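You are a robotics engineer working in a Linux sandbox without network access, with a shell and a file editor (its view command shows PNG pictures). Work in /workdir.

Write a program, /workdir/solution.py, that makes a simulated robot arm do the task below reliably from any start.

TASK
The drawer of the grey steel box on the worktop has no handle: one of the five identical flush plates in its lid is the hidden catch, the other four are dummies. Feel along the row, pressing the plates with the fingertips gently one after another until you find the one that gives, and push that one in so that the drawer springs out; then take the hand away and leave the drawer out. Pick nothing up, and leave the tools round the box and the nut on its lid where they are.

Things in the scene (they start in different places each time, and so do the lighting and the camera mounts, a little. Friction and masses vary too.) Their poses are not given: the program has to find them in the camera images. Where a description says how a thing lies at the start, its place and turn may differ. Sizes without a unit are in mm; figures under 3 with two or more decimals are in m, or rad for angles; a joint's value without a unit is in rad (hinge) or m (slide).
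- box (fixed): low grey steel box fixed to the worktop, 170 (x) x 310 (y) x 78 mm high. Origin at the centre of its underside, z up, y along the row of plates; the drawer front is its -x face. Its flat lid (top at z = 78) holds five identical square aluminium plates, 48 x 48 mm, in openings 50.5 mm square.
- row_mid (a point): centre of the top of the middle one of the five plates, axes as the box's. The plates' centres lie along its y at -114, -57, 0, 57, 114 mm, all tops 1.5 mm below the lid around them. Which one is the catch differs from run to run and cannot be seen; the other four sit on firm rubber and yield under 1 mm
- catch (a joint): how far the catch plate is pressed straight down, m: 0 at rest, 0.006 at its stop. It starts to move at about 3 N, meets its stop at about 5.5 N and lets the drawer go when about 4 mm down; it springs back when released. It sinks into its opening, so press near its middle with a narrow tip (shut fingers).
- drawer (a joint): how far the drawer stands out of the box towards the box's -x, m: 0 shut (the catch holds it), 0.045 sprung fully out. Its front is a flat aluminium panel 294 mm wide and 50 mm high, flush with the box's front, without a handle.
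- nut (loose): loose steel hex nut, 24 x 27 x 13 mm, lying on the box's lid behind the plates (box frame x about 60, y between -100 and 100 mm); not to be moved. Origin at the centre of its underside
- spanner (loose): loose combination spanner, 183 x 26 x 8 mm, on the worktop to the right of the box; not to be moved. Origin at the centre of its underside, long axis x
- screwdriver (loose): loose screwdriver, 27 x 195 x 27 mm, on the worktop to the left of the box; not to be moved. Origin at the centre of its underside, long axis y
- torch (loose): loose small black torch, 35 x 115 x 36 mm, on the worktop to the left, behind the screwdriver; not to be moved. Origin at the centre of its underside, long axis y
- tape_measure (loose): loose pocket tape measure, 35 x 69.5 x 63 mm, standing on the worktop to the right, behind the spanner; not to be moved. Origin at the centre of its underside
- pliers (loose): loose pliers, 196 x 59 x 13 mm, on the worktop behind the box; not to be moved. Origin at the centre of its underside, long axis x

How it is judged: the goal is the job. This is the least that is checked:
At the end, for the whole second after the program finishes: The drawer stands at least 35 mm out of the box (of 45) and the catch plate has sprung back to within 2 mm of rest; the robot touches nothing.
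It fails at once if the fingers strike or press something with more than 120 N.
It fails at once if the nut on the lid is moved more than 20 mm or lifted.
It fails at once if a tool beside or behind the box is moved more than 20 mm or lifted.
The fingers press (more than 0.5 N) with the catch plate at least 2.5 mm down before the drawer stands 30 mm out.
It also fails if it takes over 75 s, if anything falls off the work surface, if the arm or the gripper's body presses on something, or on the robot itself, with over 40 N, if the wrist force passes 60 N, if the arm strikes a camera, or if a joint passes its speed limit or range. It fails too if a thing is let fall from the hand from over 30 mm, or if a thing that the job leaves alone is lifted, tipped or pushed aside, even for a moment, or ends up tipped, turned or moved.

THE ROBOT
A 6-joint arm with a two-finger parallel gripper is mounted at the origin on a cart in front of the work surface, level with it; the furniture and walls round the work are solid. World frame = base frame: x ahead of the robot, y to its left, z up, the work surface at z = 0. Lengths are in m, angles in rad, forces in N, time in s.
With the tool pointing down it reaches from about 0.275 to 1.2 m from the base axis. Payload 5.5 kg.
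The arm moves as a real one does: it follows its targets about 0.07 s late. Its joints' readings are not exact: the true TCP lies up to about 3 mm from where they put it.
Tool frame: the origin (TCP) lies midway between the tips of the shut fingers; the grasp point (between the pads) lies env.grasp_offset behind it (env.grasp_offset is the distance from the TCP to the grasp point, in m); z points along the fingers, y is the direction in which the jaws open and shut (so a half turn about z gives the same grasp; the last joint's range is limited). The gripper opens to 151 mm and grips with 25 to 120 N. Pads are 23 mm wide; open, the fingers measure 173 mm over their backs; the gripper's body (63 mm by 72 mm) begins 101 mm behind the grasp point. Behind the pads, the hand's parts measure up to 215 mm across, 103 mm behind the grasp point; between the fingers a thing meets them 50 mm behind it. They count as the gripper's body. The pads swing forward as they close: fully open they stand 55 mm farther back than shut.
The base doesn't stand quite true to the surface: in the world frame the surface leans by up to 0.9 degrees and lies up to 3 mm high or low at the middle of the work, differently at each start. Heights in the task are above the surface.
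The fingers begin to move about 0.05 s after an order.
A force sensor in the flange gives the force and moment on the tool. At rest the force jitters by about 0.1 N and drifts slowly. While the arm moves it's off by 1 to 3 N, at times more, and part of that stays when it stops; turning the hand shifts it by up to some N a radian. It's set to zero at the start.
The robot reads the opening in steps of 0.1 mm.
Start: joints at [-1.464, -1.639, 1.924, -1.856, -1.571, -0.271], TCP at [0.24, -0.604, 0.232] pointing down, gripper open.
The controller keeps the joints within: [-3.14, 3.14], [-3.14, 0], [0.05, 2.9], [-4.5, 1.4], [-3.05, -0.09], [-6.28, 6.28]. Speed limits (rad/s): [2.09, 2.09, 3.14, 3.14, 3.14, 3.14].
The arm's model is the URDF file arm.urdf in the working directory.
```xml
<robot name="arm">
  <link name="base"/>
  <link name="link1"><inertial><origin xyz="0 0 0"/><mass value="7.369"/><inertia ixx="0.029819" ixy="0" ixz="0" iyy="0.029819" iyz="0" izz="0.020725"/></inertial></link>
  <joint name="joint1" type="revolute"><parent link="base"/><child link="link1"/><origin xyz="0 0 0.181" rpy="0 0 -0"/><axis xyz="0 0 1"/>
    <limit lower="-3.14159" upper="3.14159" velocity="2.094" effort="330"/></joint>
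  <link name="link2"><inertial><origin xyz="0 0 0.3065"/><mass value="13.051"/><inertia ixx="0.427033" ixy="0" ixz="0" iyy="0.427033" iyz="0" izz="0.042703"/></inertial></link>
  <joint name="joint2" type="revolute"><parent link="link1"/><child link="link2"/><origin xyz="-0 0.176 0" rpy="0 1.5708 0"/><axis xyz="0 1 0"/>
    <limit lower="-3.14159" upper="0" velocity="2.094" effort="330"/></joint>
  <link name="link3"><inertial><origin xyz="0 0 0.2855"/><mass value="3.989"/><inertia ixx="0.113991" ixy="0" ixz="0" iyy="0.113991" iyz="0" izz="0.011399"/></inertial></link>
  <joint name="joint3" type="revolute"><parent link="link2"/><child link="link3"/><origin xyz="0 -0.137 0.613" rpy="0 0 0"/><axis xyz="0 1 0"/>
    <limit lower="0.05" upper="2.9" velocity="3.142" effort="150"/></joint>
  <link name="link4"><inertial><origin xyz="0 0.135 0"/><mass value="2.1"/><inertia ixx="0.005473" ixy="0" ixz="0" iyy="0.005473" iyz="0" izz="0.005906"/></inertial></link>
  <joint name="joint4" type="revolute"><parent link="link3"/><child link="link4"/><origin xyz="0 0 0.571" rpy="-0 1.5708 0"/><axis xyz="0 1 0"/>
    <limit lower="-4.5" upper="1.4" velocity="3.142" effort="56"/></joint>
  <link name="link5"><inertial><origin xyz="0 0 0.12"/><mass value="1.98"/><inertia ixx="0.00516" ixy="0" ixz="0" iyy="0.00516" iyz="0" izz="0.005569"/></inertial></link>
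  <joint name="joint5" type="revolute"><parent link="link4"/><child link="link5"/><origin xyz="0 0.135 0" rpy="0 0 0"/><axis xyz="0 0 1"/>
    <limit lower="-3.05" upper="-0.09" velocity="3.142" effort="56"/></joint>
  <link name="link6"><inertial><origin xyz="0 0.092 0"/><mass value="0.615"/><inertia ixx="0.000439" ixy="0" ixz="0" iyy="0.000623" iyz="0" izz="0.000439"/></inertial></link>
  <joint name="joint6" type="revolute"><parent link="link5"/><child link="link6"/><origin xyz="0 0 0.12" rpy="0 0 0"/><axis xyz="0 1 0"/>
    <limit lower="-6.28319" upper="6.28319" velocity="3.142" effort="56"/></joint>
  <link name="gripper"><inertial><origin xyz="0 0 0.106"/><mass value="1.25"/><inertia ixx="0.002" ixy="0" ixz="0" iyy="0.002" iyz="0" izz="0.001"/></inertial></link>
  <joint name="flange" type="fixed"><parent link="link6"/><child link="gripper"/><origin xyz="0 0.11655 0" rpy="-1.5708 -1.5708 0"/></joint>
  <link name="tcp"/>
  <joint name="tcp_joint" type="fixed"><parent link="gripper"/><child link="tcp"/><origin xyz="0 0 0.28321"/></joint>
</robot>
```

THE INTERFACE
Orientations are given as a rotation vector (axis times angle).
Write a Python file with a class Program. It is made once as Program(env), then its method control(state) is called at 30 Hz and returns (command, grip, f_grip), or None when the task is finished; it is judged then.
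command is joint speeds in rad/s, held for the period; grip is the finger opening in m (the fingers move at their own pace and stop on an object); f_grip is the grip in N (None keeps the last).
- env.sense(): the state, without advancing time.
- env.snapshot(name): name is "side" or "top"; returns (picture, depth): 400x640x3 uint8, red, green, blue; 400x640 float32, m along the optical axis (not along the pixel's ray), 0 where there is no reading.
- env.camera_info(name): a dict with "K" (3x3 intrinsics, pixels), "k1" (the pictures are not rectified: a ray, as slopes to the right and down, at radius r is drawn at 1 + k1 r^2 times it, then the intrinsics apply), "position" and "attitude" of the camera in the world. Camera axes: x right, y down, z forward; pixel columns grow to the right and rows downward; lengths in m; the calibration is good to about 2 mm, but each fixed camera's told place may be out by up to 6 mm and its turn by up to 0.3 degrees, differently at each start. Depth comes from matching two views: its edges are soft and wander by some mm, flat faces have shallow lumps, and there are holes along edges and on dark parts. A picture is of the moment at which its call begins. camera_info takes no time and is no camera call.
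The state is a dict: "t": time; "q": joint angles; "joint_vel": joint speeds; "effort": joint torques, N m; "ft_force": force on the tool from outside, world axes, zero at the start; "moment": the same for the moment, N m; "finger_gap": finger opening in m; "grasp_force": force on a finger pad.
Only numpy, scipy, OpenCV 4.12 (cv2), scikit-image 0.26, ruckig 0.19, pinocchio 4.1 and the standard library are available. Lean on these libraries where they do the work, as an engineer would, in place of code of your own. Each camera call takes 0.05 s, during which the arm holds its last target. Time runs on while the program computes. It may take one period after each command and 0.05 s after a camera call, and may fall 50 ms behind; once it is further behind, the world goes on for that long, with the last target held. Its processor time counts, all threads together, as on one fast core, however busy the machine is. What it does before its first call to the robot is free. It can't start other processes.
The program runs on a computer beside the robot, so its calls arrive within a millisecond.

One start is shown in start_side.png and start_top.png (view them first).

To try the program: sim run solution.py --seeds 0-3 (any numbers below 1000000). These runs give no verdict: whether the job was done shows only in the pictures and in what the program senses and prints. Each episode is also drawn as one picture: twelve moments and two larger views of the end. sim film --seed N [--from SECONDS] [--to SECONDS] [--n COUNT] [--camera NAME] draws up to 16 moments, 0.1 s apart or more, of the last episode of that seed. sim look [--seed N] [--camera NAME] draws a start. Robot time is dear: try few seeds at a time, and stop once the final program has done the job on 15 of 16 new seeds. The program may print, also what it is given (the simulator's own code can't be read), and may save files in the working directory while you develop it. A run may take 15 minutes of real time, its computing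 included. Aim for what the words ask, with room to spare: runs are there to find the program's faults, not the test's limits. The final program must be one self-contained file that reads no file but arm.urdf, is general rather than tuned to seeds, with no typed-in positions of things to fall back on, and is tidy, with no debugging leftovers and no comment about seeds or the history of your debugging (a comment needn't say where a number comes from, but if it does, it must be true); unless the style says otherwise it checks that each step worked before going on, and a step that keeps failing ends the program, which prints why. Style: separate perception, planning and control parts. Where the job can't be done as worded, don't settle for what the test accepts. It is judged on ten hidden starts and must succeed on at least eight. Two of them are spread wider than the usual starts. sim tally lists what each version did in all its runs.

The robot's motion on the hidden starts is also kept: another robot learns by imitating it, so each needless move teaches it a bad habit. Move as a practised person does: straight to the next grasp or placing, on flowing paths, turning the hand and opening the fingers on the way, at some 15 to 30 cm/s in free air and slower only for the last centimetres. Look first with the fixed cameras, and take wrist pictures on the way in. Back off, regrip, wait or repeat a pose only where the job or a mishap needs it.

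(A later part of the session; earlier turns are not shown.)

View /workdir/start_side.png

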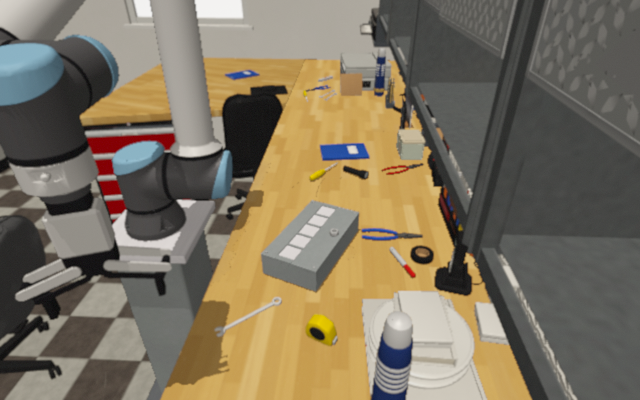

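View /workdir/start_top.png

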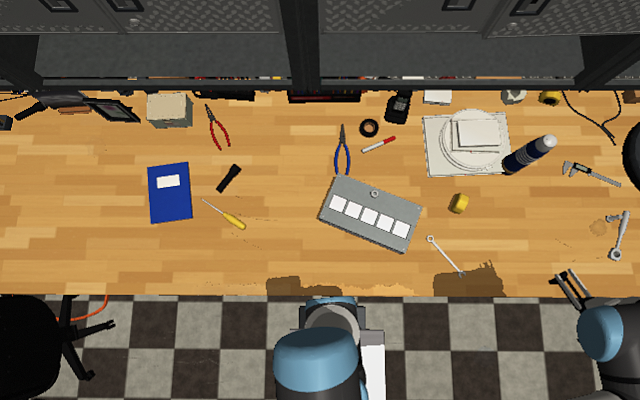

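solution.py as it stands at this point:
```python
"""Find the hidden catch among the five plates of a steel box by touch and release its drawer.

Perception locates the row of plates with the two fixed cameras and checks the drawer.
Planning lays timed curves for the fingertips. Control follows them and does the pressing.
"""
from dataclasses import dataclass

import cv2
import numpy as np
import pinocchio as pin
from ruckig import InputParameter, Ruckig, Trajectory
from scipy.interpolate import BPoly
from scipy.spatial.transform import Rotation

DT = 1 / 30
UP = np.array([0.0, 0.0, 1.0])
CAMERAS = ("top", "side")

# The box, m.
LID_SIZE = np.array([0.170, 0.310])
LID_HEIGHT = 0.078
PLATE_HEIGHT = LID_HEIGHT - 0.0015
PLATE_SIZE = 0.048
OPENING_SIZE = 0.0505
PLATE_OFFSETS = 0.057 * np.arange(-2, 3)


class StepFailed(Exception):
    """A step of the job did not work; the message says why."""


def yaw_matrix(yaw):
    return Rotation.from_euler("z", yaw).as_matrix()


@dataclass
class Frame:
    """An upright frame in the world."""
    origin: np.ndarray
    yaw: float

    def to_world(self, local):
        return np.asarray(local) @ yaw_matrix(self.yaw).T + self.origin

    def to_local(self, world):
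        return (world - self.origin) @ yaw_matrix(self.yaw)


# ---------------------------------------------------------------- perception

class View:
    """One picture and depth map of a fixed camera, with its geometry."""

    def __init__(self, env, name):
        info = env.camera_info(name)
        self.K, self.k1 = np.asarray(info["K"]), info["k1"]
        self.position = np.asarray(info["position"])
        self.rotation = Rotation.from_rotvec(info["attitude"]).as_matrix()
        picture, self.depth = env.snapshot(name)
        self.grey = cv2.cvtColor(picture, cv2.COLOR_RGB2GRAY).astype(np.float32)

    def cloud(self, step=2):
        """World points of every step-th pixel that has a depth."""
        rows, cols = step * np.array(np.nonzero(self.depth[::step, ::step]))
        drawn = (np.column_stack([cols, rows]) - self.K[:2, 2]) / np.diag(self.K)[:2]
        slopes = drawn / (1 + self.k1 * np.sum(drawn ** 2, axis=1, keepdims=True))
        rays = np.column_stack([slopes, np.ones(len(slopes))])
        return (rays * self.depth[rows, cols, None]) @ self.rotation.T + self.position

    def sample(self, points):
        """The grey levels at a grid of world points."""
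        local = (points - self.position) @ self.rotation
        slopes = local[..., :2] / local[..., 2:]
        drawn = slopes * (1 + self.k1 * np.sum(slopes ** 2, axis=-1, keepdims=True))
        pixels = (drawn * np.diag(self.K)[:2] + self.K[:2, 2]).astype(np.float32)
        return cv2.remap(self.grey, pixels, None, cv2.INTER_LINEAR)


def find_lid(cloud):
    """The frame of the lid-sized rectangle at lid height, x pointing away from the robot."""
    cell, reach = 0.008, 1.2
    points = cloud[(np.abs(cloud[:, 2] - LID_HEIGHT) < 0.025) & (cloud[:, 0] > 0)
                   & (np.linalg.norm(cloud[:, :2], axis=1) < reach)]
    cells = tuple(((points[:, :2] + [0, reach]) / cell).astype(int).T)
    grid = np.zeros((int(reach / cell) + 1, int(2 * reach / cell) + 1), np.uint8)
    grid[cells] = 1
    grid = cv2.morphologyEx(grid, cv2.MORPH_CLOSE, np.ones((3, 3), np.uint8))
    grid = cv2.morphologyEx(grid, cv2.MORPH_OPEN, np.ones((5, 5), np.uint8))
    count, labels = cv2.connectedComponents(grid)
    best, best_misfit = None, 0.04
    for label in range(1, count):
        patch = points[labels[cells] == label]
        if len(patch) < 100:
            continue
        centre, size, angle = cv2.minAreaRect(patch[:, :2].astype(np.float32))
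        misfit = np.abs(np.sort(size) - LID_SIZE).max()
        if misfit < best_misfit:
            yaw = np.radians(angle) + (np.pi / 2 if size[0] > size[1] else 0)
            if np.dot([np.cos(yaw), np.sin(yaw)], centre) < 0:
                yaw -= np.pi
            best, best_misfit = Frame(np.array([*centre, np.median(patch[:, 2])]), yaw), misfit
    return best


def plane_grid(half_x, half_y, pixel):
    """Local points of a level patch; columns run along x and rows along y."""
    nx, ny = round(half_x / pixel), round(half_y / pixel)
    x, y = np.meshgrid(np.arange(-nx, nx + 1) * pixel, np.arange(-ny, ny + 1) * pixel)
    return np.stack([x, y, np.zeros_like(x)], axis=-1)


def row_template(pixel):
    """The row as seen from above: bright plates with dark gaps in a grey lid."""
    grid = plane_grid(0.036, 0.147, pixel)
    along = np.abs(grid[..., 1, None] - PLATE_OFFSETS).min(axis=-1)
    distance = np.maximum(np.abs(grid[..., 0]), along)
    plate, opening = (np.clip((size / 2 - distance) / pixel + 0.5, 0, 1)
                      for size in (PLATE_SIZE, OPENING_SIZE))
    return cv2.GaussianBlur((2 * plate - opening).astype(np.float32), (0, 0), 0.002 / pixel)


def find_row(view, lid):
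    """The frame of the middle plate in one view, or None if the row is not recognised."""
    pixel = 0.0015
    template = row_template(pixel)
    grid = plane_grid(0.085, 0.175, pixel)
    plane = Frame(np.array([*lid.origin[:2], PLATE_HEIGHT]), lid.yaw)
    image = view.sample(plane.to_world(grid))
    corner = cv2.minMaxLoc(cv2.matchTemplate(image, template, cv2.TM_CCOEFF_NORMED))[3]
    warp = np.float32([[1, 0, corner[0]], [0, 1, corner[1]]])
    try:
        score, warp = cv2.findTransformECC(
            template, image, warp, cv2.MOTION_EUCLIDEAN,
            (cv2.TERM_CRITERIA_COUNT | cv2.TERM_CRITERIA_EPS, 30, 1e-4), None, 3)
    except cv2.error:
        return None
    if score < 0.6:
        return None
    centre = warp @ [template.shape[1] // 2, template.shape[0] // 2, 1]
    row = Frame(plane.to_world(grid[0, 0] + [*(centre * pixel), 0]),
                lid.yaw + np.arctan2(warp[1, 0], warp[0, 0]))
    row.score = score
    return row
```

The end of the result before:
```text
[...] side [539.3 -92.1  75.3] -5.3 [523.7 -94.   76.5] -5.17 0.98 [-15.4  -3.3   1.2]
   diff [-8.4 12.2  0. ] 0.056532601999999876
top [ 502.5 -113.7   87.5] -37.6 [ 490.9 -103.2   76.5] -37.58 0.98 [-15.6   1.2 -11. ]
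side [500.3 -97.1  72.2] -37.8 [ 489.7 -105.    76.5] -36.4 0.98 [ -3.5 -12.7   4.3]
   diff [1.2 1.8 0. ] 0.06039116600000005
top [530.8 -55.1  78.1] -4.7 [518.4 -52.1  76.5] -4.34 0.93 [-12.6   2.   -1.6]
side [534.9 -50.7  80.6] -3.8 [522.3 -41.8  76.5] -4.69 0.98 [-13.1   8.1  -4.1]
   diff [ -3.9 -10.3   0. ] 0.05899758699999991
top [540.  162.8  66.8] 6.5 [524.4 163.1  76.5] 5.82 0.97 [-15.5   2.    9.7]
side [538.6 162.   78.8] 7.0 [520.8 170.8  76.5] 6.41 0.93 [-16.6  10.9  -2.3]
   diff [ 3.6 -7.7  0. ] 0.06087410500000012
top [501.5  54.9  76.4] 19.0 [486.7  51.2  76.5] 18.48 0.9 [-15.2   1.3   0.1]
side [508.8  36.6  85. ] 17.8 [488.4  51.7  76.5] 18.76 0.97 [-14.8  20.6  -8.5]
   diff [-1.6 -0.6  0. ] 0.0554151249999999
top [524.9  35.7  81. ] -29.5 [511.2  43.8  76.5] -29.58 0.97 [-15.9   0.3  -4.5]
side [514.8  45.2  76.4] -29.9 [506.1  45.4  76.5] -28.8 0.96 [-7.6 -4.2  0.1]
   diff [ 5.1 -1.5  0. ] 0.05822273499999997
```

```bash
cd /workdir; python3 - <<'E'
s=open('solution.py').read()
s=s[:s.index("    row = Frame(plane.to_world(grid[0, 0]")]
s+='''    on_plane = plane.to_world(grid[0, 0] + [*(centre * pixel), 0])
    ray = on_plane - view.position
    seen_height = lid.origin[2] - (LID_HEIGHT - PLATE_HEIGHT)
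    return Frame(on_plane + ray * (seen_height - PLATE_HEIGHT) / ray[2],
                 lid.yaw + np.arctan2(warp[1, 0], warp[0, 0]))


def fuse_rows(sightings):
    """Weighted mean of (view, row) sightings and the known height of the plates."""
    sigma_across, sigma_along, sigma_height = 0.004, 0.007, 0.0025
    weight = np.outer(UP, UP) / sigma_height ** 2
    total = weight @ (PLATE_HEIGHT * UP)
    for view, row in sightings:
        ray = row.origin - view.position
        along = np.outer(ray, ray) / (ray @ ray)
        own = along / sigma_along ** 2 + (np.eye(3) - along) / sigma_across ** 2
        weight, total = weight + own, total + own @ row.origin
    yaw = np.angle(sum(np.exp(1j * row.yaw) for _, row in sightings))
    return Frame(np.linalg.solve(weight, total), yaw)


def locate_row(env):
    """The frame of the middle plate, from every camera that recognises the row."""
    for _ in range(3):
        sightings = []
        for name in CAMERAS:
            view = View(env, name)
            lid = find_lid(view.cloud())
            row = lid and find_row(view, lid)
            if row:
                sightings.append((view, row))
        if sightings:
            return fuse_rows(sightings)
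    raise StepFailed("the box and its plates were not found in the pictures")


# ------------------------------------------------------------------ planning

FREE_SPEED, FREE_ACCELERATION, FREE_JERK = 0.28, 0.6, 4.0
TOUCH_SPEED = 0.008


class Move:
    """A Bezier curve for the fingertips, timed along its length, with a turn of the hand."""

    def __init__(self, control_points, start_yaw, end_yaw, end_speed=0.0):
        self.curve = BPoly(np.array(control_points)[:, None, :], [0, 1])
        self.knots = np.linspace(0, 1, 400)
        steps = np.linalg.norm(np.diff(self.curve(self.knots), axis=0), axis=1)
        self.lengths = np.concatenate([[0], np.cumsum(steps)])
        self.start_yaw, self.end_yaw, self.end_speed = start_yaw, end_yaw, end_speed
        request = InputParameter(1)
        request.current_position, request.target_position = [0.0], [self.lengths[-1]]
        request.target_velocity = [end_speed]
        request.max_velocity = [FREE_SPEED]
        request.max_acceleration, request.max_jerk = [FREE_ACCELERATION], [FREE_JERK]
        self.timing = Trajectory(1)
        Ruckig(1).calculate(request, self.timing)

    def waypoints(self):
        """(position, yaw) for each control period."""
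        count = int(np.ceil(self.timing.duration / DT))
        for t in np.linspace(0, self.timing.duration, count + 1)[1:]:
            length = self.timing.at_time(t)[0][0]
            share = min(1.0, length / (0.85 * self.lengths[-1]))
            turned = share ** 2 * (3 - 2 * share)
            yield (self.curve(np.interp(length, self.lengths, self.knots)),
                   self.start_yaw + turned * (self.end_yaw - self.start_yaw))


def plan_approach(start, start_yaw, goal, goal_yaw):
    """Across at height, then curving down so as to arrive vertically at touching speed."""
    high = np.array([*goal[:2], max(start[2], goal[2] + 0.10)])
    return Move([start, high, (high + goal) / 2, goal], start_yaw, goal_yaw, TOUCH_SPEED)


def plan_hop(start, goal, yaw):
    """A low arch from one plate to just above the next."""
    rise = 0.02 * UP
    return Move([start, start + rise, goal + rise, goal], yaw, yaw, TOUCH_SPEED)


def plan_retreat(start, yaw):
    return Move([start, start + 0.10 * UP], yaw, yaw)


def plan_order(row, hand):
    """The plates' centres, beginning at the end of the row nearer the hand."""
    plates = row.to_world([[0, offset, 0] for offset in PLATE_OFFSETS])
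    nearer_first = np.linalg.norm(plates[0] - hand) < np.linalg.norm(plates[-1] - hand)
    return plates if nearer_first else plates[::-1]


def plan_hand_yaw(row, yaw):
    """The yaw nearest the present one that lays the jaws along the row."""
    return row.yaw + np.pi * np.round((yaw - row.yaw) / np.pi)


# ------------------------------------------------------------------- control

class Arm:
    """Keeps the arm's joint target and turns fingertip targets into joint speeds."""

    def __init__(self):
        self.model = pin.buildModelFromUrdf("arm.urdf")
        self.data = self.model.createData()
        self.tcp = self.model.getFrameId("tcp")
        self.q_target = None

    def pose(self, q):
        pin.framesForwardKinematics(self.model, self.data, q)
        return self.data.oMf[self.tcp].copy()

    def start_at(self, q):
        self.q_target = np.array(q)
        pose = self.pose(self.q_target)
        self.position = pose.translation.copy()
        self.yaw = np.arctan2(pose.rotation[1, 0], pose.rotation[0, 0])

    def speeds_to(self, position, yaw):
        """Joint speeds that bring the target to this point, fingers down, in one period."""
        rotation = yaw_matrix(yaw) @ np.diag([1.0, -1.0, -1.0])
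        q = self.q_target.copy()
        for _ in range(3):
            pose = self.pose(q)
            error = np.concatenate([position - pose.translation,
                                    pin.log3(rotation @ pose.rotation.T)])
            jacobian = pin.computeFrameJacobian(self.model, self.data, q, self.tcp,
                                                pin.LOCAL_WORLD_ALIGNED)
            q += np.linalg.solve(jacobian, error)
        speeds = (q - self.q_target) / DT
        if np.any(np.abs(speeds) > 0.8 * self.model.velocityLimit):
            raise StepFailed("the planned path is out of the arm's easy reach")
        self.q_target, self.position, self.yaw = q, np.array(position), yaw
        return speeds


class Program:
    def __init__(self, env):
        self.arm = Arm()
        self.env = env
        self.state = None
        self.steps = self.job()

    def control(self, state):
        self.state = state
        try:
            return next(self.steps), 0.0, None
        except StopIteration:
            return None
        except StepFailed as failure:
            print(f"Stopped: {failure}.")
            return None

    def follow(self, move):
        for position, yaw in move.waypoints():
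            yield self.arm.speeds_to(position, yaw)

    def press(self):
        fs = []
        for i in range(200):
            fs.append(self.state["ft_force"][2])
            f = fs[-1] - np.mean(fs[:4])
            if f > 8: break
            yield self.arm.speeds_to(self.arm.position - UP * DT * TOUCH_SPEED, self.arm.yaw)
        for i in range(8):
            yield np.zeros(6)

    def job(self):
        arm = self.arm
        arm.start_at(self.state["q"])
        row = locate_row(self.env)
        plates = plan_order(row, arm.position)
        print(row)
        for i, p in enumerate(plates):
            if i == 0:
                yield from self.follow(plan_approach(arm.position, arm.yaw, p + 0.01 * UP, plan_hand_yaw(row, arm.yaw)))
            else:
                yield from self.follow(plan_hop(arm.position, p + 0.008 * UP, arm.yaw))
            yield from self.press()
        yield from self.follow(plan_retreat(arm.position, arm.yaw))
'''
open('solution.py','w').write(s)
E
cat > dev/wrap.py <<'E'

_P=Program
import pickle,time
class _Env:
    def __init__(s,e): s.e=e; s.shots=[]
    def camera_info(s,n): return s.e.camera_info(n)
    def sense(s): return s.e.sense()
    def snapshot(s,n):
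        r=s.e.snapshot(n); s.shots.append((n,r)); return r
class Program(_P):
    def __init__(s,env):
        s.log=[]; s.E=_Env(env); super().__init__(s.E)
    def control(s,st):
        r=super().control(st)
        s.log.append((st,s.arm.position.copy(),s.arm.pose(st['q']).translation.copy()))
        if r is None:
            d={'log':s.log,'shots':s.E.shots}
            for n in CAMERAS: d[n]=[s.E.e.snapshot(n)]; d[n+'_info']=s.E.camera_info(n)
            f="data/r_%d.pkl"%(time.time()*1000); print(f,'t',round(st['t'],2))
            pickle.dump(d,open(f,"wb"))
        return r
E
cat solution.py dev/wrap.py > dev/logged.py; sim run dev/logged.py --seeds 1; ls pics
```

```text
seed 1: ran (14.6 s)
  peaks (forces smoothed over 0.04 s; joint_speed as a share of its limit): {'wrist_N': 21.54, 'joint_speed': 0.24}
  printed:
    Frame(origin=array([ 0.51934972, -0.085122  ,  0.07471965]), yaw=np.float64(-0.08826043462086486))
    data/r_1799214487829.pkl t 13.2
seed 1 drawn, picture: /workdir/pics/film_9_1.png
1 run
film_9_1.png
side.png
top.png
```

View /workdir/pics/film_9_1.png

```bash
cd /workdir; cat > dev/log.py <<'E'
import sys,pickle,numpy as np,glob
np.set_printoptions(precision=2,suppress=True,linewidth=200)
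d=pickle.load(open(sys.argv[1],'rb'))
for st,tg,p in d['log']:
    print("%.2f"%st['t'],"tz %.2f"%(tg[2]*1e3),p*1e3,st['ft_force'],"%.0f"%(st['finger_gap']*1e3))
E
python3 dev/log.py data/r_*.pkl | awk 'NR>70 || NR%4==1'
```

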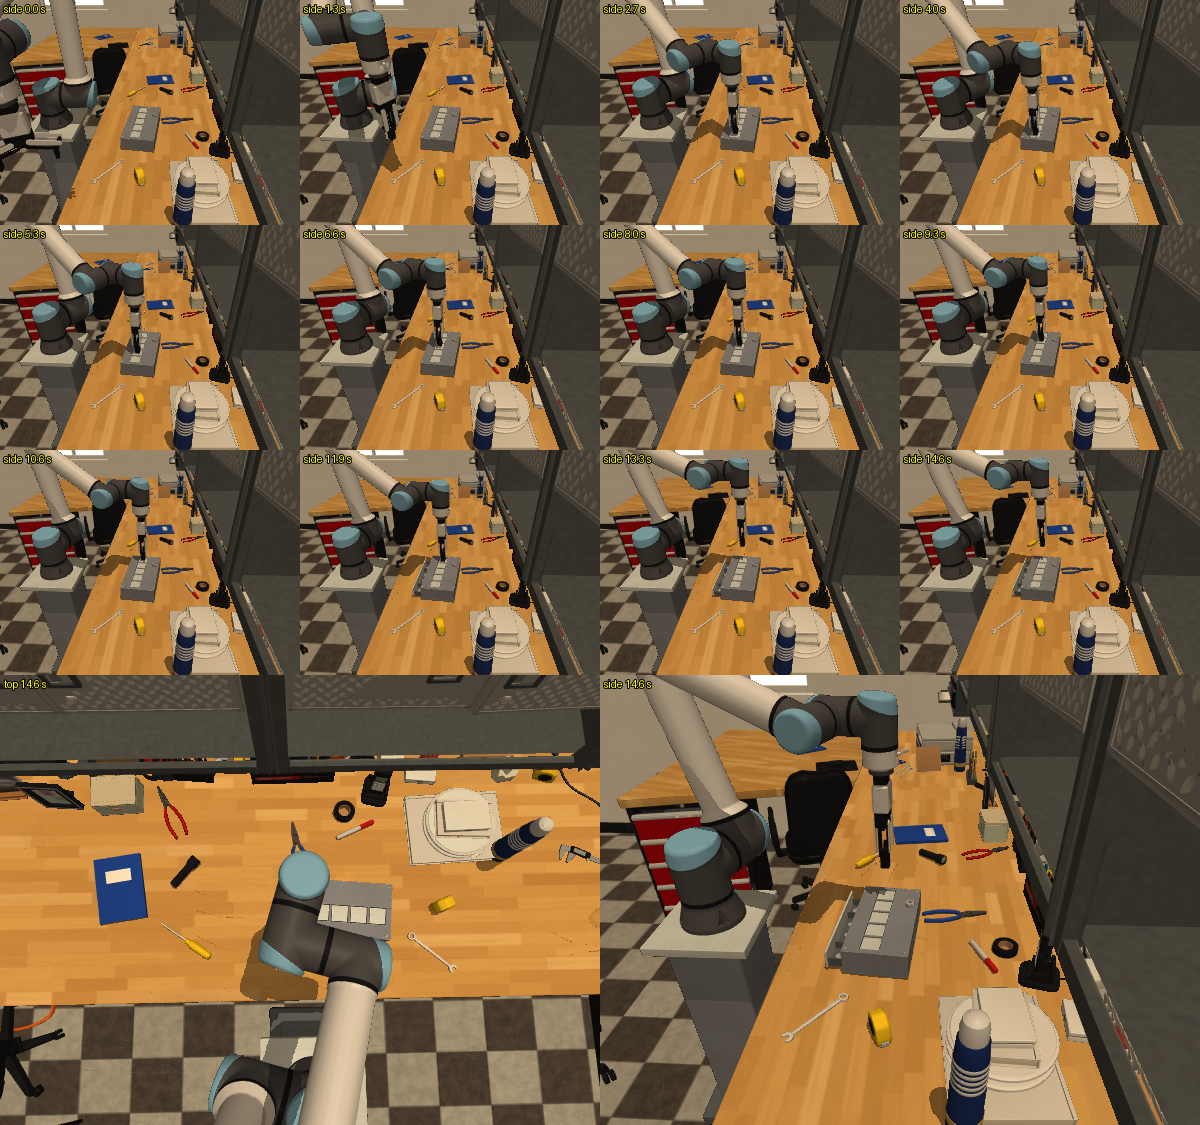

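```text
0.00 tz 232.01 [ 239.77 -604.18  232.01] [0. 0. 0.] 151
0.23 tz 232.01 [ 239.97 -603.9   232.02] [-0.15 -0.63 -0.14] 143
0.37 tz 231.98 [ 242.88 -599.47  231.96] [-0.68 -1.08 -0.26] 124
0.50 tz 231.84 [ 251.46 -586.58  231.9 ] [-0.77 -0.34  0.6 ] 100
0.63 tz 231.42 [ 265.97 -564.79  231.7 ] [-0.99 -0.42 -1.06] 75
0.77 tz 230.59 [ 285.36 -535.69  231.21] [ 0.56  0.87 -0.6 ] 54
0.90 tz 229.31 [ 306.03 -504.61  230.31] [0.48 0.93 0.11] 33
1.03 tz 227.51 [ 326.67 -473.57  228.91] [ 0.18 -0.08  1.31] 11
1.17 tz 225.08 [ 347.3  -442.6   226.96] [-0.03  0.89 -1.04] 0
1.30 tz 221.86 [ 367.89 -411.63  224.37] [0.73 1.78 1.71] 0
1.43 tz 217.64 [ 388.43 -380.69  220.85] [ 3.37  3.55 -1.25] 0
1.57 tz 212.09 [ 408.92 -349.89  216.31] [ 1.36  3.3  -0.56] 0
1.70 tz 204.67 [ 429.29 -319.26  210.31] [ 0.78  2.65 -0.18] 0
1.83 tz 194.45 [ 449.46 -288.98  202.24] [1.5  3.97 1.77] 0
1.97 tz 179.64 [ 469.15 -259.45  190.97] [1.54 5.62 1.08] 0
2.10 tz 156.81 [ 487.57 -231.8   174.33] [1.97 5.02 0.94] -0
2.23 tz 126.88 [ 502.15 -210.06  149.03] [4.43 6.11 0.41] -0
2.37 tz 102.81 [ 508.11 -200.26  119.51] [ 2.8   5.48 -0.57] -0
2.43 tz 94.64 [ 508.81 -198.89  107.4 ] [ 1.32  4.16 -0.8 ] -0
2.47 tz 91.55 [ 508.94 -198.62  102.34] [ 1.78  4.02 -1.04] 0
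2.50 tz 89.12 [ 509.   -198.48   97.96] [ 1.97  5.   -0.95] -0
2.53 tz 87.36 [ 509.06 -198.46   94.29] [ 1.44  5.1  -0.73] 0
2.57 tz 86.18 [ 509.07 -198.45   91.27] [ 1.89  4.68 -1.4 ] 0
2.60 tz 85.45 [ 509.05 -198.44   88.94] [ 1.53  4.88 -0.99] 0
2.63 tz 85.01 [ 509.03 -198.44   87.17] [ 1.75  4.66 -0.58] -0
2.67 tz 84.72 [ 509.04 -198.45   85.97] [ 1.66  4.43 -0.3 ] -0
2.70 tz 84.45 [ 509.07 -198.48   85.23] [ 1.57  4.44 -0.11] 0
2.73 tz 84.19 [ 509.12 -198.53   84.79] [ 1.31  4.62 -0.2 ] 0
2.77 tz 83.92 [ 509.17 -198.58   84.52] [1.49 4.58 0.03] 0
2.80 tz 83.65 [ 509.22 -198.62   84.3 ] [1.5  4.69 0.12] 0
2.83 tz 83.39 [ 509.26 -198.64   84.08] [ 1.61  4.88 -0.04] 0
2.87 tz 83.12 [ 509.28 -198.66   83.85] [1.45 4.95 0.18] 0
2.90 tz 82.85 [ 509.29 -198.67   83.6 ] [ 1.34  4.7  -0.03] -0
2.93 tz 82.59 [ 509.3  -198.68   83.35] [1.13 4.54 0.32] 0
2.97 tz 82.32 [ 509.3  -198.68   83.09] [1.21 4.64 0.23] 0
3.00 tz 82.05 [ 509.3  -198.68   82.82] [0.99 4.52 0.29] 0
3.03 tz 81.79 [ 509.3  -198.68   82.56] [1.77 4.82 0.32] 0
3.07 tz 81.52 [ 509.3  -198.68   82.29] [1.24 4.55 0.5 ] 0
3.10 tz 81.25 [ 509.3  -198.68   82.03] [1.19 4.7  0.42] 0
3.13 tz 80.99 [ 509.3  -198.68   81.76] [1.18 4.67 0.68] -0
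3.17 tz 80.72 [ 509.3  -198.68   81.49] [1.44 4.57 0.22] 0
3.20 tz 80.45 [ 509.3  -198.68   81.23] [1.84 4.77 0.24] 0
3.23 tz 80.19 [ 509.3  -198.68   80.96] [1.88 4.69 0.07] 0
3.27 tz 79.92 [ 509.3  -198.68   80.69] [1.68 4.65 0.12] 0
3.30 tz 79.65 [ 509.3  -198.68   80.43] [1.31 4.29 0.33] 0
3.33 tz 79.39 [ 509.3  -198.68   80.16] [1.4  4.58 0.12] 0
3.37 tz 79.12 [ 509.3  -198.68   79.89] [1.28 4.7  0.43] 0
3.40 tz 78.85 [ 509.3  -198.68   79.63] [1.47 4.53 0.71] -0
3.43 tz 78.59 [ 509.3  -198.68   79.36] [1.42 4.65 0.49] 0
3.47 tz 78.32 [ 509.3  -198.68   79.09] [1.63 4.56 0.52] 0
3.50 tz 78.05 [ 509.3  -198.68   78.83] [1.66 4.89 0.12] 0
3.53 tz 77.79 [ 509.3  -198.68   78.56] [1.51 4.85 0.17] 0
3.57 tz 77.52 [ 509.3  -198.68   78.29] [1.68 4.78 0.13] 0
3.60 tz 77.25 [ 509.31 -198.7    78.06] [0.91 5.32 2.86] 0
3.63 tz 76.99 [ 509.33 -198.74   77.85] [-0.18  6.04  5.59] 0
3.67 tz 76.99 [ 509.34 -198.76   77.65] [-1.74  6.91  8.16] 0
3.70 tz 76.99 [ 509.35 -198.78   77.47] [-2.68  7.3  10.31] 0
3.73 tz 76.99 [ 509.36 -198.8    77.36] [-3.42  7.89 11.82] 0
3.77 tz 76.99 [ 509.36 -198.81   77.34] [-3.76  8.28 11.93] 0
3.80 tz 76.99 [ 509.36 -198.81   77.35] [-3.57  8.29 12.03] 0
3.83 tz 76.99 [ 509.36 -198.81   77.36] [-3.72  8.25 11.83] 0
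3.87 tz 76.99 [ 509.36 -198.81   77.37] [-3.74  8.39 11.69] 0
3.90 tz 76.99 [ 509.37 -198.81   77.37] [-3.84  8.31 11.85] 0
3.93 tz 77.01 [ 509.36 -198.81   77.37] [-3.84  8.3  11.88] 0
3.97 tz 77.16 [ 509.37 -198.81   77.38] [-3.42  8.21 11.79] 0
4.00 tz 77.59 [ 509.37 -198.8    77.39] [-3.51  8.31 11.5 ] 0
4.03 tz 78.41 [ 509.36 -198.8    77.45] [-3.08  7.72 10.49] 0
4.07 tz 79.74 [ 509.31 -198.74   77.64] [-1.64  7.45  7.94] 0
4.10 tz 81.58 [ 509.3  -198.68   78.06] [0.03 5.56 1.98] 0
4.13 tz 83.78 [ 509.27 -198.48   78.82] [ 2.    4.28 -1.38] 0
4.17 tz 86.12 [ 509.24 -198.01   80.04] [ 1.41  3.95 -1.37] 0
4.20 tz 88.41 [ 509.28 -197.15   81.79] [ 1.47  2.74 -1.03] 0
4.23 tz 90.50 [ 509.44 -195.69   83.91] [ 1.85  2.41 -1.04] 0
4.27 tz 92.25 [ 509.7  -193.47   86.2 ] [ 1.91  2.62 -0.09] 0
4.30 tz 93.63 [ 510.04 -190.44   88.47] [1.85 3.05 0.03] 0
4.33 tz 94.58 [ 510.45 -186.66   90.55] [1.16 2.82 0.82] 0
4.37 tz 95.08 [ 510.9  -182.26   92.31] [2.02 2.99 1.44] 0
4.40 tz 95.11 [ 511.37 -177.41   93.69] [1.5  3.71 1.47] 0
4.43 tz 94.66 [ 511.85 -172.3    94.63] [1.74 3.51 0.85] 0
4.47 tz 93.72 [ 512.33 -167.09   95.11] [1.71 4.29 0.5 ] 0
4.50 tz 92.31 [ 512.83 -162.01   95.12] [2.17 4.74 1.59] -0
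4.53 tz 90.53 [ 513.23 -157.15   94.63] [2.09 5.14 0.83] -0
4.57 tz 88.55 [ 513.6  -152.77   93.65] [2.57 5.38 0.85] -0
4.60 tz 86.67 [ 513.9  -149.06   92.23] [2.35 5.18 1.31] -0
4.63 tz 85.15 [ 514.11 -146.16   90.48] [2.82 5.65 0.52] -0
4.67 tz 84.09 [ 514.22 -144.1    88.56] [ 2.14  5.3  -0.3 ] -0
4.70 tz 83.41 [ 514.24 -142.82   86.73] [ 1.94  4.77 -0.76] -0
4.73 tz 83.00 [ 514.21 -142.12   85.21] [ 2.03  5.01 -0.31] -0
4.77 tz 82.72 [ 514.18 -141.81   84.09] [ 1.87  5.02 -0.3 ] 0
4.80 tz 82.45 [ 514.17 -141.72   83.35] [2.07 4.9  0.17] 0
4.83 tz 82.19 [ 514.19 -141.72   82.89] [1.93 4.57 0.42] 0
4.87 tz 81.92 [ 514.23 -141.76   82.59] [2.24 4.34 0.49] 0
4.90 tz 81.65 [ 514.27 -141.81   82.35] [1.78 4.36 0.9 ] 0
4.93 tz 81.39 [ 514.3  -141.85   82.11] [1.71 4.3  0.65] 0
4.97 tz 81.12 [ 514.31 -141.87   81.86] [1.77 3.97 0.41] 0
5.00 tz 80.85 [ 514.32 -141.88   81.61] [1.63 3.86 0.68] 0
5.03 tz 80.59 [ 514.32 -141.89   81.35] [1.87 4.16 0.68] 0
5.07 tz 80.32 [ 514.33 -141.9    81.09] [1.75 4.02 0.64] 0
5.10 tz 80.05 [ 514.33 -141.9    80.82] [1.89 4.67 0.3 ] 0
5.13 tz 79.79 [ 514.32 -141.9    80.56] [2.22 4.56 0.8 ] 0
5.17 tz 79.52 [ 514.33 -141.9    80.29] [1.81 4.58 0.75] 0
5.20 tz 79.25 [ 514.32 -141.9    80.03] [1.88 4.65 0.72] 0
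5.23 tz 78.99 [ 514.32 -141.9    79.76] [1.95 5.05 0.82] -0
5.27 tz 78.72 [ 514.32 -141.9    79.49] [1.85 4.94 0.61] 0
5.30 tz 78.45 [ 514.32 -141.9    79.23] [1.86 4.49 0.72] 0
5.33 tz 78.19 [ 514.32 -141.9    78.96] [1.63 4.9  0.6 ] 0
5.37 tz 77.92 [ 514.33 -141.9    78.7 ] [1.84 4.69 0.95] 0
5.40 tz 77.65 [ 514.32 -141.9    78.43] [1.79 4.32 0.75] 0
5.43 tz 77.39 [ 514.33 -141.9    78.16] [1.93 4.32 0.69] 0
5.47 tz 77.12 [ 514.34 -141.92   77.91] [0.69 4.77 3.38] 0
5.50 tz 76.85 [ 514.36 -141.95   77.7 ] [-0.49  5.17  5.91] 0
5.53 tz 76.85 [ 514.37 -141.97   77.5 ] [-1.52  6.08  8.75] 0
5.57 tz 76.85 [ 514.38 -141.99   77.32] [-2.56  6.89 11.13] 0
5.60 tz 76.85 [ 514.38 -142.     77.21] [-3.77  7.14 12.19] 0
5.63 tz 76.85 [ 514.39 -142.01   77.19] [-3.84  7.37 12.63] 0
5.67 tz 76.85 [ 514.39 -142.01   77.19] [-4.37  7.19 12.67] 0
5.70 tz 76.85 [ 514.39 -142.01   77.2 ] [-4.07  7.26 12.38] 0
5.73 tz 76.85 [ 514.39 -142.01   77.21] [-4.13  7.24 12.39] 0
5.77 tz 76.85 [ 514.39 -142.01   77.21] [-4.41  7.32 12.26] 0
5.80 tz 76.88 [ 514.39 -142.01   77.22] [-4.1   7.25 12.34] 0
5.83 tz 77.03 [ 514.39 -142.01   77.22] [-4.15  7.12 12.31] 0
5.87 tz 77.45 [ 514.39 -142.01   77.23] [-3.69  7.27 12.16] 0
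5.90 tz 78.27 [ 514.39 -142.     77.3 ] [-3.48  7.04 11.16] 0
5.93 tz 79.60 [ 514.34 -141.95   77.48] [-2.26  6.28  8.29] 0
5.97 tz 81.45 [ 514.32 -141.89   77.91] [-0.56  4.87  2.8 ] 0
6.00 tz 83.65 [ 514.29 -141.7    78.67] [ 0.64  3.49 -0.33] 0
6.03 tz 86.00 [ 514.25 -141.24   79.9 ] [ 1.45  3.05 -0.17] 0
6.07 tz 88.29 [ 514.3  -140.38   81.65] [ 2.09  2.93 -0.3 ] 0
6.10 tz 90.38 [ 514.45 -138.91   83.77] [ 1.33  3.27 -0.59] 0
6.13 tz 92.15 [ 514.71 -136.69   86.07] [ 1.77  3.23 -0.55] 0
6.17 tz 93.54 [ 515.06 -133.66   88.35] [1.47 2.35 0.07] 0
6.20 tz 94.50 [ 515.48 -129.87   90.44] [0.85 3.9  0.69] 0
6.23 tz 95.02 [ 515.93 -125.48   92.21] [1.37 4.22 0.48] 0
6.27 tz 95.07 [ 516.41 -120.63   93.6 ] [1.26 3.81 1.02] 0
6.30 tz 94.63 [ 516.89 -115.52   94.55] [1.86 3.99 0.08] 0
6.33 tz 93.69 [ 517.37 -110.32   95.05] [1.27 4.37 0.07] -0
6.37 tz 92.30 [ 517.87 -105.23   95.08] [ 1.47  4.46 -0.02] -0
6.40 tz 90.52 [ 518.27 -100.37   94.6 ] [1.54 5.76 1.41] -0
6.43 tz 88.55 [518.64 -96.    93.63] [2.46 6.2  0.95] -0
6.47 tz 86.67 [518.94 -92.29  92.23] [2.17 5.47 0.06] -0
6.50 tz 85.15 [519.15 -89.38  90.48] [2.43 5.07 0.14] -0
6.53 tz 84.09 [519.26 -87.33  88.56] [ 2.18  5.78 -0.12] -0
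6.57 tz 83.41 [519.27 -86.05  86.74] [ 2.03  5.89 -0.37] -0
6.60 tz 83.00 [519.23 -85.36  85.21] [ 2.12  5.13 -0.79] -0
6.63 tz 82.72 [519.19 -85.05  84.09] [ 2.22  4.66 -0.28] -0
6.67 tz 82.45 [519.18 -84.96  83.35] [1.76 4.46 0.42] 0
6.70 tz 82.19 [519.2  -84.96  82.89] [1.52 4.15 0.33] 0
6.73 tz 81.92 [519.24 -85.    82.59] [1.62 4.24 0.52] -0
6.77 tz 81.65 [519.29 -85.04  82.34] [1.84 4.24 0.67] 0
6.80 tz 81.39 [519.32 -85.07  82.11] [1.82 4.61 0.05] 0
6.83 tz 81.12 [519.33 -85.09  81.86] [1.82 4.59 0.12] 0
6.87 tz 80.85 [519.34 -85.1   81.61] [2.11 4.79 0.27] 0
6.90 tz 80.59 [519.35 -85.11  81.35] [1.88 4.6  0.2 ] 0
6.93 tz 80.32 [519.35 -85.12  81.09] [1.79 4.78 0.22] 0
6.97 tz 80.05 [519.35 -85.12  80.82] [2.12 4.7  0.74] 0
7.00 tz 79.79 [519.35 -85.12  80.56] [2.2  4.63 0.47] 0
7.03 tz 79.52 [519.35 -85.12  80.3 ] [2.4  4.52 0.34] 0
7.07 tz 79.25 [519.35 -85.12  80.03] [2.3  4.3  0.29] 0
7.10 tz 78.99 [519.35 -85.12  79.76] [1.97 4.31 0.39] 0
7.13 tz 78.72 [519.35 -85.12  79.5 ] [1.82 4.5  0.73] -0
7.17 tz 78.45 [519.35 -85.12  79.23] [1.8  4.41 0.24] 0
7.20 tz 78.19 [519.35 -85.12  78.96] [1.67 4.18 0.3 ] 0
7.23 tz 77.92 [519.35 -85.12  78.7 ] [1.89 4.07 0.26] 0
7.27 tz 77.65 [519.35 -85.12  78.43] [1.83 4.06 0.37] 0
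7.30 tz 77.39 [519.35 -85.12  78.16] [1.58 4.05 0.06] 0
7.33 tz 77.12 [519.35 -85.12  77.9 ] [1.35 4.32 1.38] 0
7.37 tz 76.85 [519.37 -85.15  77.67] [-0.12  4.59  4.48] 0
7.40 tz 76.59 [519.39 -85.17  77.46] [-1.09  5.09  6.88] 0
7.43 tz 76.59 [519.4  -85.19  77.26] [-2.52  5.86  9.67] 0
7.47 tz 76.59 [519.41 -85.21  77.07] [-3.89  6.11 12.06] 0
7.50 tz 76.59 [519.42 -85.22  76.97] [-4.81  6.79 13.44] 0
7.53 tz 76.59 [519.42 -85.22  76.95] [-5.18  6.85 13.28] 0
7.57 tz 76.59 [519.43 -85.23  76.95] [-5.49  6.91 13.55] 0
7.60 tz 76.59 [519.43 -85.23  76.96] [-5.17  6.94 13.48] 0
7.63 tz 76.59 [519.43 -85.23  76.97] [-5.19  7.07 13.32] 0
7.67 tz 76.59 [519.43 -85.22  76.97] [-5.2   6.75 13.33] 0
7.70 tz 76.61 [519.43 -85.23  76.98] [-5.03  6.67 13.26] 0
7.73 tz 76.76 [519.43 -85.22  76.98] [-5.15  6.96 13.27] 0
7.77 tz 77.19 [519.43 -85.22  76.99] [-5.02  6.78 13.13] 0
7.80 tz 78.01 [519.42 -85.22  77.06] [-4.58  6.49 12.45] 0
7.83 tz 79.34 [519.37 -85.17  77.24] [-3.36  6.02  9.41] 0
7.87 tz 81.18 [519.35 -85.12  77.67] [-0.67  4.61  3.73] 0
7.90 tz 83.39 [519.32 -84.93  78.43] [ 1.59  3.76 -0.66] 0
7.93 tz 85.74 [519.27 -84.48  79.65] [ 1.57  3.05 -0.61] 0
7.97 tz 88.05 [519.31 -83.62  81.39] [ 2.38  2.89 -0.49] 0
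8.00 tz 90.16 [519.46 -82.15  83.51] [ 1.52  3.02 -0.04] 0
8.03 tz 91.95 [519.73 -79.92  85.82] [ 1.07  3.19 -0.05] 0
8.07 tz 93.36 [520.08 -76.89  88.11] [0.69 4.05 0.17] 0
8.10 tz 94.35 [520.5  -73.11  90.21] [1.14 3.05 0.79] 0
8.13 tz 94.90 [520.96 -68.71  92.01] [2.17 3.64 0.55] 0
8.17 tz 94.97 [521.44 -63.87  93.42] [2.15 3.25 0.43] 0
8.20 tz 94.56 [521.92 -58.76  94.41] [1.75 5.04 0.07] 0
8.23 tz 93.65 [522.4  -53.56  94.93] [1.36 5.04 0.08] 0
8.27 tz 92.27 [522.9  -48.46  94.99] [1.05 4.37 0.61] -0
8.30 tz 90.51 [523.31 -43.61  94.54] [1.3  5.31 1.51] -0
8.33 tz 88.55 [523.68 -39.23  93.6 ] [1.82 5.05 0.9 ] -0
8.37 tz 86.67 [523.98 -35.52  92.21] [1.21 5.41 1.46] -0
8.40 tz 85.15 [524.19 -32.61  90.48] [2.32 5.86 0.68] -0
8.43 tz 84.09 [524.29 -30.56  88.57] [ 2.03  5.91 -0.35] -0
8.47 tz 83.41 [524.3  -29.28  86.74] [ 1.81  5.25 -0.47] -0
8.50 tz 83.00 [524.25 -28.6   85.21] [ 2.09  4.9  -0.29] -0
8.53 tz 82.72 [524.21 -28.3   84.09] [ 1.38  4.68 -0.3 ] -0
8.57 tz 82.45 [524.19 -28.2   83.34] [ 1.46  4.4  -0.23] 0
8.60 tz 82.19 [524.21 -28.2   82.88] [ 1.43  4.76 -0.09] -0
8.63 tz 81.92 [524.26 -28.23  82.58] [1.38 4.55 0.5 ] -0
8.67 tz 81.65 [524.3  -28.27  82.34] [1.33 4.5  0.41] 0
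8.70 tz 81.39 [524.33 -28.3   82.1 ] [1.47 4.32 0.32] 0
8.73 tz 81.12 [524.35 -28.32  81.86] [1.76 4.34 0.21] 0
8.77 tz 80.85 [524.37 -28.33  81.61] [1.85 4.34 0.45] 0
8.80 tz 80.59 [524.37 -28.33  81.35] [1.48 4.5  0.2 ] 0
8.83 tz 80.32 [524.37 -28.34  81.09] [1.44 4.44 0.65] -0
8.87 tz 80.05 [524.37 -28.34  80.82] [1.28 4.4  0.78] 0
8.90 tz 79.79 [524.37 -28.34  80.56] [1.44 4.44 0.67] -0
8.93 tz 79.52 [524.37 -28.34  80.29] [1.26 4.4  0.25] 0
8.97 tz 79.25 [524.37 -28.34  80.03] [1.45 4.35 0.41] 0
9.00 tz 78.99 [524.38 -28.34  79.76] [1.52 4.38 0.4 ] 0
9.03 tz 78.72 [524.37 -28.35  79.5 ] [1.79 4.16 0.14] 0
9.07 tz 78.45 [524.38 -28.35  79.23] [1.59 4.52 0.25] 0
9.10 tz 78.19 [524.37 -28.34  78.96] [1.58 4.23 0.2 ] 0
9.13 tz 77.92 [524.37 -28.34  78.69] [1.56 4.23 0.38] -0
9.17 tz 77.65 [524.38 -28.35  78.43] [1.53 3.94 0.45] -0
9.20 tz 77.39 [524.37 -28.34  78.16] [1.84 4.33 0.6 ] 0
9.23 tz 77.12 [524.37 -28.34  77.89] [1.83 4.45 0.67] 0
9.27 tz 76.85 [524.39 -28.36  77.65] [0.92 4.67 2.87] 0
9.30 tz 76.59 [524.4  -28.38  77.43] [-0.6   5.22  5.7 ] 0
9.33 tz 76.59 [524.42 -28.4   77.23] [-2.14  5.55  8.34] 0
9.37 tz 76.59 [524.43 -28.41  77.04] [-3.26  5.69 10.78] 0
9.40 tz 76.59 [524.44 -28.42  76.93] [-4.2   6.09 11.87] 0
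9.43 tz 76.59 [524.45 -28.42  76.91] [-4.44  6.27 12.36] 0
9.47 tz 76.59 [524.45 -28.42  76.92] [-4.56  6.26 12.48] 0
9.50 tz 76.59 [524.45 -28.42  76.92] [-4.67  6.34 12.21] 0
9.53 tz 76.59 [524.45 -28.42  76.93] [-4.79  6.09 12.09] 0
9.57 tz 76.59 [524.45 -28.42  76.94] [-4.57  6.   12.2 ] 0
9.60 tz 76.61 [524.45 -28.42  76.94] [-4.49  6.17 12.2 ] 0
9.63 tz 76.76 [524.45 -28.42  76.94] [-4.34  6.32 11.85] 0
9.67 tz 77.19 [524.45 -28.42  76.95] [-4.41  6.23 11.79] 0
9.70 tz 78.01 [524.45 -28.42  77.02] [-3.89  6.03 11.04] 0
9.73 tz 79.34 [524.39 -28.38  77.2 ] [-2.58  5.6   8.43] 0
9.77 tz 81.18 [524.37 -28.33  77.63] [-0.1   4.41  3.13] 0
9.80 tz 83.39 [524.33 -28.14  78.39] [ 1.1   3.66 -0.08] 0
9.83 tz 85.74 [524.28 -27.7   79.63] [ 1.58  3.35 -0.75] 0
9.87 tz 88.05 [524.32 -26.85  81.38] [ 1.67  2.86 -0.91] 0
9.90 tz 90.16 [524.47 -25.38  83.5 ] [ 1.07  2.8  -0.86] 0
9.93 tz 91.95 [524.74 -23.14  85.81] [ 1.76  2.8  -0.54] 0
9.97 tz 93.36 [525.1 -20.1  88.1] [ 1.27  2.59 -1.  ] 0
10.00 tz 94.35 [525.53 -16.31  90.21] [2.19 3.4  0.08] 0
10.03 tz 94.90 [525.99 -11.91  92.01] [2.11 3.   0.52] 0
10.07 tz 94.97 [526.47  -7.07  93.42] [2.41 3.62 0.46] 0
10.10 tz 94.56 [526.96  -1.96  94.41] [2.49 3.9  0.59] 0
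10.13 tz 93.65 [527.44   3.25  94.93] [2.44 3.92 1.16] -0
10.17 tz 92.27 [527.94   8.34  95.  ] [1.83 4.88 1.8 ] -0
10.20 tz 90.51 [528.34  13.19  94.54] [2.25 5.14 1.35] -0
10.23 tz 88.55 [528.71  17.57  93.6 ] [1.84 5.06 1.64] -0
10.27 tz 86.67 [529.02  21.28  92.22] [2.52 4.98 1.27] -0
10.30 tz 85.15 [529.23  24.18  90.47] [2.95 5.23 0.34] -0
10.33 tz 84.09 [529.33  26.23  88.58] [ 2.29  5.28 -0.06] -0
10.37 tz 83.41 [529.33  27.49  86.75] [ 2.15  4.96 -0.04] -0
10.40 tz 83.00 [529.27  28.16  85.21] [ 2.11  4.86 -0.51] -0
10.43 tz 82.72 [529.22  28.46  84.08] [1.91 4.7  0.32] -0
10.47 tz 82.45 [529.21  28.56  83.34] [ 2.08  4.56 -0.01] 0
10.50 tz 82.19 [529.23  28.56  82.88] [2.16 4.67 0.36] 0
10.53 tz 81.92 [529.27  28.54  82.58] [2.14 4.56 0.11] 0
10.57 tz 81.65 [529.32  28.5   82.34] [1.94 4.72 0.2 ] 0
10.60 tz 81.39 [529.36  28.48  82.1 ] [2.39 4.56 0.28] 0
10.63 tz 81.12 [529.38  28.46  81.86] [2.14 4.63 0.14] 0
10.67 tz 80.85 [529.39  28.45  81.61] [1.92 4.64 0.46] -0
10.70 tz 80.59 [529.39  28.44  81.35] [1.99 4.47 0.49] 0
10.73 tz 80.32 [529.4   28.44  81.09] [2.06 4.36 0.28] 0
10.77 tz 80.05 [529.4   28.44  80.82] [2.02 4.3  0.2 ] 0
10.80 tz 79.79 [529.4   28.44  80.56] [1.88 4.46 0.38] 0
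10.83 tz 79.52 [529.4   28.43  80.29] [2.12 4.49 0.24] 0
10.87 tz 79.25 [529.4   28.43  80.03] [1.93 4.59 0.36] 0
10.90 tz 78.99 [529.4   28.43  79.76] [2.38 4.53 0.61] 0
10.93 tz 78.72 [529.4   28.43  79.5 ] [2.09 4.34 0.28] 0
10.97 tz 78.45 [529.4   28.43  79.23] [2.13 4.6  0.48] 0
11.00 tz 78.19 [529.4   28.43  78.96] [2.18 4.21 0.21] 0
11.03 tz 77.92 [529.4   28.43  78.69] [2.18 4.68 0.43] 0
11.07 tz 77.65 [529.4   28.43  78.43] [2.1  4.64 0.34] -0
11.10 tz 77.39 [529.4   28.43  78.16] [2.07 4.61 0.33] 0
11.13 tz 77.12 [529.4   28.43  77.89] [2.08 4.65 0.19] 0
11.17 tz 76.85 [529.42  28.42  77.66] [0.48 4.36 4.88] 0
11.20 tz 76.59 [529.44  28.4   77.46] [-0.41  4.85  5.21] 0
11.23 tz 76.32 [529.44  28.4   77.22] [-0.79  4.58  5.14] 0
11.27 tz 76.05 [529.44  28.4   76.97] [-0.69  4.68  5.02] 0
11.30 tz 75.79 [529.44  28.4   76.71] [-1.14  4.69  5.28] 0
11.33 tz 75.52 [529.44  28.4   76.45] [-0.76  4.88  5.32] 0
11.37 tz 75.25 [529.44  28.4   76.18] [-0.55  4.79  5.55] 0
11.40 tz 74.99 [529.43  28.4   75.92] [-0.7   4.71  5.61] 0
11.43 tz 74.72 [529.43  28.4   75.66] [-1.15  4.65  5.44] 0
11.47 tz 74.45 [529.43  28.4   75.39] [-0.9   4.53  5.92] 0
11.50 tz 74.19 [529.43  28.4   75.12] [-1.17  4.58  5.91] 0
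11.53 tz 73.92 [529.43  28.4   74.86] [-1.22  4.28  6.56] 0
11.57 tz 73.65 [529.42  28.4   74.59] [-1.1   4.56  5.63] 0
11.60 tz 73.39 [529.42  28.4   74.32] [-1.24  4.89  5.95] 0
11.63 tz 73.12 [529.42  28.4   74.06] [-1.43  4.66  6.14] 0
11.67 tz 72.85 [529.42  28.4   73.78] [-0.42  4.15  3.89] 0
11.70 tz 72.59 [529.42  28.4   73.5 ] [-0.65  4.22  4.21] 0
11.73 tz 72.32 [529.42  28.4   73.22] [-0.46  4.34  4.21] 0
11.77 tz 72.05 [529.42  28.4   72.95] [-0.51  4.55  4.54] 0
11.80 tz 71.79 [529.41  28.4   72.69] [-0.86  4.43  4.58] 0
11.83 tz 71.52 [529.41  28.4   72.42] [-0.99  4.29  5.  ] 0
11.87 tz 71.25 [529.41  28.4   72.16] [-1.17  4.31  5.01] 0
11.90 tz 70.99 [529.41  28.4   71.89] [-1.11  4.53  5.29] 0
11.93 tz 70.99 [529.41  28.4   71.63] [-2.21  4.23  9.61] 0
11.97 tz 70.99 [529.46  28.36  71.5 ] [-7.06  5.17 18.08] 0
12.00 tz 70.99 [529.48  28.34  71.47] [-8.71  5.48 20.14] 0
12.03 tz 70.99 [529.49  28.34  71.48] [-8.61  5.64 19.83] 0
12.07 tz 70.99 [529.49  28.34  71.49] [-8.55  5.32 19.08] 0
12.10 tz 70.99 [529.49  28.35  71.49] [-8.46  5.69 18.57] 0
12.13 tz 70.99 [529.49  28.35  71.5 ] [-8.58  5.49 18.48] 0
12.17 tz 70.99 [529.49  28.35  71.5 ] [-8.41  5.45 18.33] 0
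12.20 tz 71.01 [529.49  28.35  71.5 ] [-8.26  5.72 18.09] 0
12.23 tz 71.17 [529.49  28.35  71.5 ] [-8.38  5.52 18.28] 0
12.27 tz 71.61 [529.49  28.35  71.51] [-7.91  5.51 17.6 ] 0
12.30 tz 72.47 [529.48  28.36  71.57] [-6.36  5.51 14.89] 0
12.33 tz 73.89 [529.39  28.39  71.71] [-2.22  4.33  6.44] 0
12.37 tz 75.94 [529.36  28.42  72.08] [-0.36  4.05  3.87] 0
12.40 tz 78.64 [529.35  28.43  72.95] [0.64 3.81 3.73] 0
12.43 tz 81.97 [529.34  28.43  74.39] [1.04 3.69 3.1 ] 0
12.47 tz 85.94 [529.35  28.43  76.46] [1.93 4.68 2.12] 0
12.50 tz 90.56 [529.33  28.44  79.15] [ 1.68  4.63 -0.33] 0
12.53 tz 95.81 [529.19  28.48  82.41] [ 1.56  4.33 -0.99] 0
12.57 tz 101.61 [529.11  28.5   86.35] [ 1.96  4.75 -0.87] 0
12.60 tz 107.84 [529.08  28.51  90.97] [ 1.6   4.89 -0.94] -0
12.63 tz 114.34 [529.09  28.51  96.23] [ 1.56  4.58 -0.26] 0
12.67 tz 120.99 [529.12  28.5  102.04] [2.12 4.37 0.21] 0
12.70 tz 127.63 [529.17  28.49 108.27] [1.35 4.29 0.52] 0
12.73 tz 134.13 [529.24  28.47 114.79] [1.53 3.82 0.54] 0
12.77 tz 140.36 [529.31  28.46 121.45] [0.93 3.65 0.26] 0
12.80 tz 146.16 [529.38  28.44 128.1 ] [ 2.04  4.23 -0.16] 0
12.83 tz 151.41 [529.45  28.42 134.6 ] [2.56 4.21 0.31] 0
12.87 tz 156.03 [529.52  28.41 140.81] [ 2.26  4.43 -0.08] 0
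12.90 tz 160.00 [529.59  28.39 146.6 ] [3.4  4.83 0.5 ] 0
12.93 tz 163.34 [529.64  28.37 151.83] [2.56 4.86 1.26] -0
12.97 tz 166.03 [529.69  28.36 156.44] [1.96 4.63 1.29] 0
13.00 tz 168.08 [529.71  28.36 160.41] [1.77 3.2  1.46] 0
13.03 tz 169.50 [529.72  28.35 163.7 ] [1.56 4.33 1.47] 0
13.07 tz 170.36 [529.72  28.35 166.35] [1.81 4.53 0.85] 0
13.10 tz 170.80 [529.72  28.35 168.36] [1.52 4.83 0.69] 0
13.13 tz 170.96 [529.71  28.35 169.74] [1.86 4.47 1.12] 0
13.17 tz 170.99 [529.69  28.36 170.59] [1.54 4.62 0.75] 0
13.20 tz 170.99 [529.65  28.37 171.02] [1.34 4.07 0.38] -0
```

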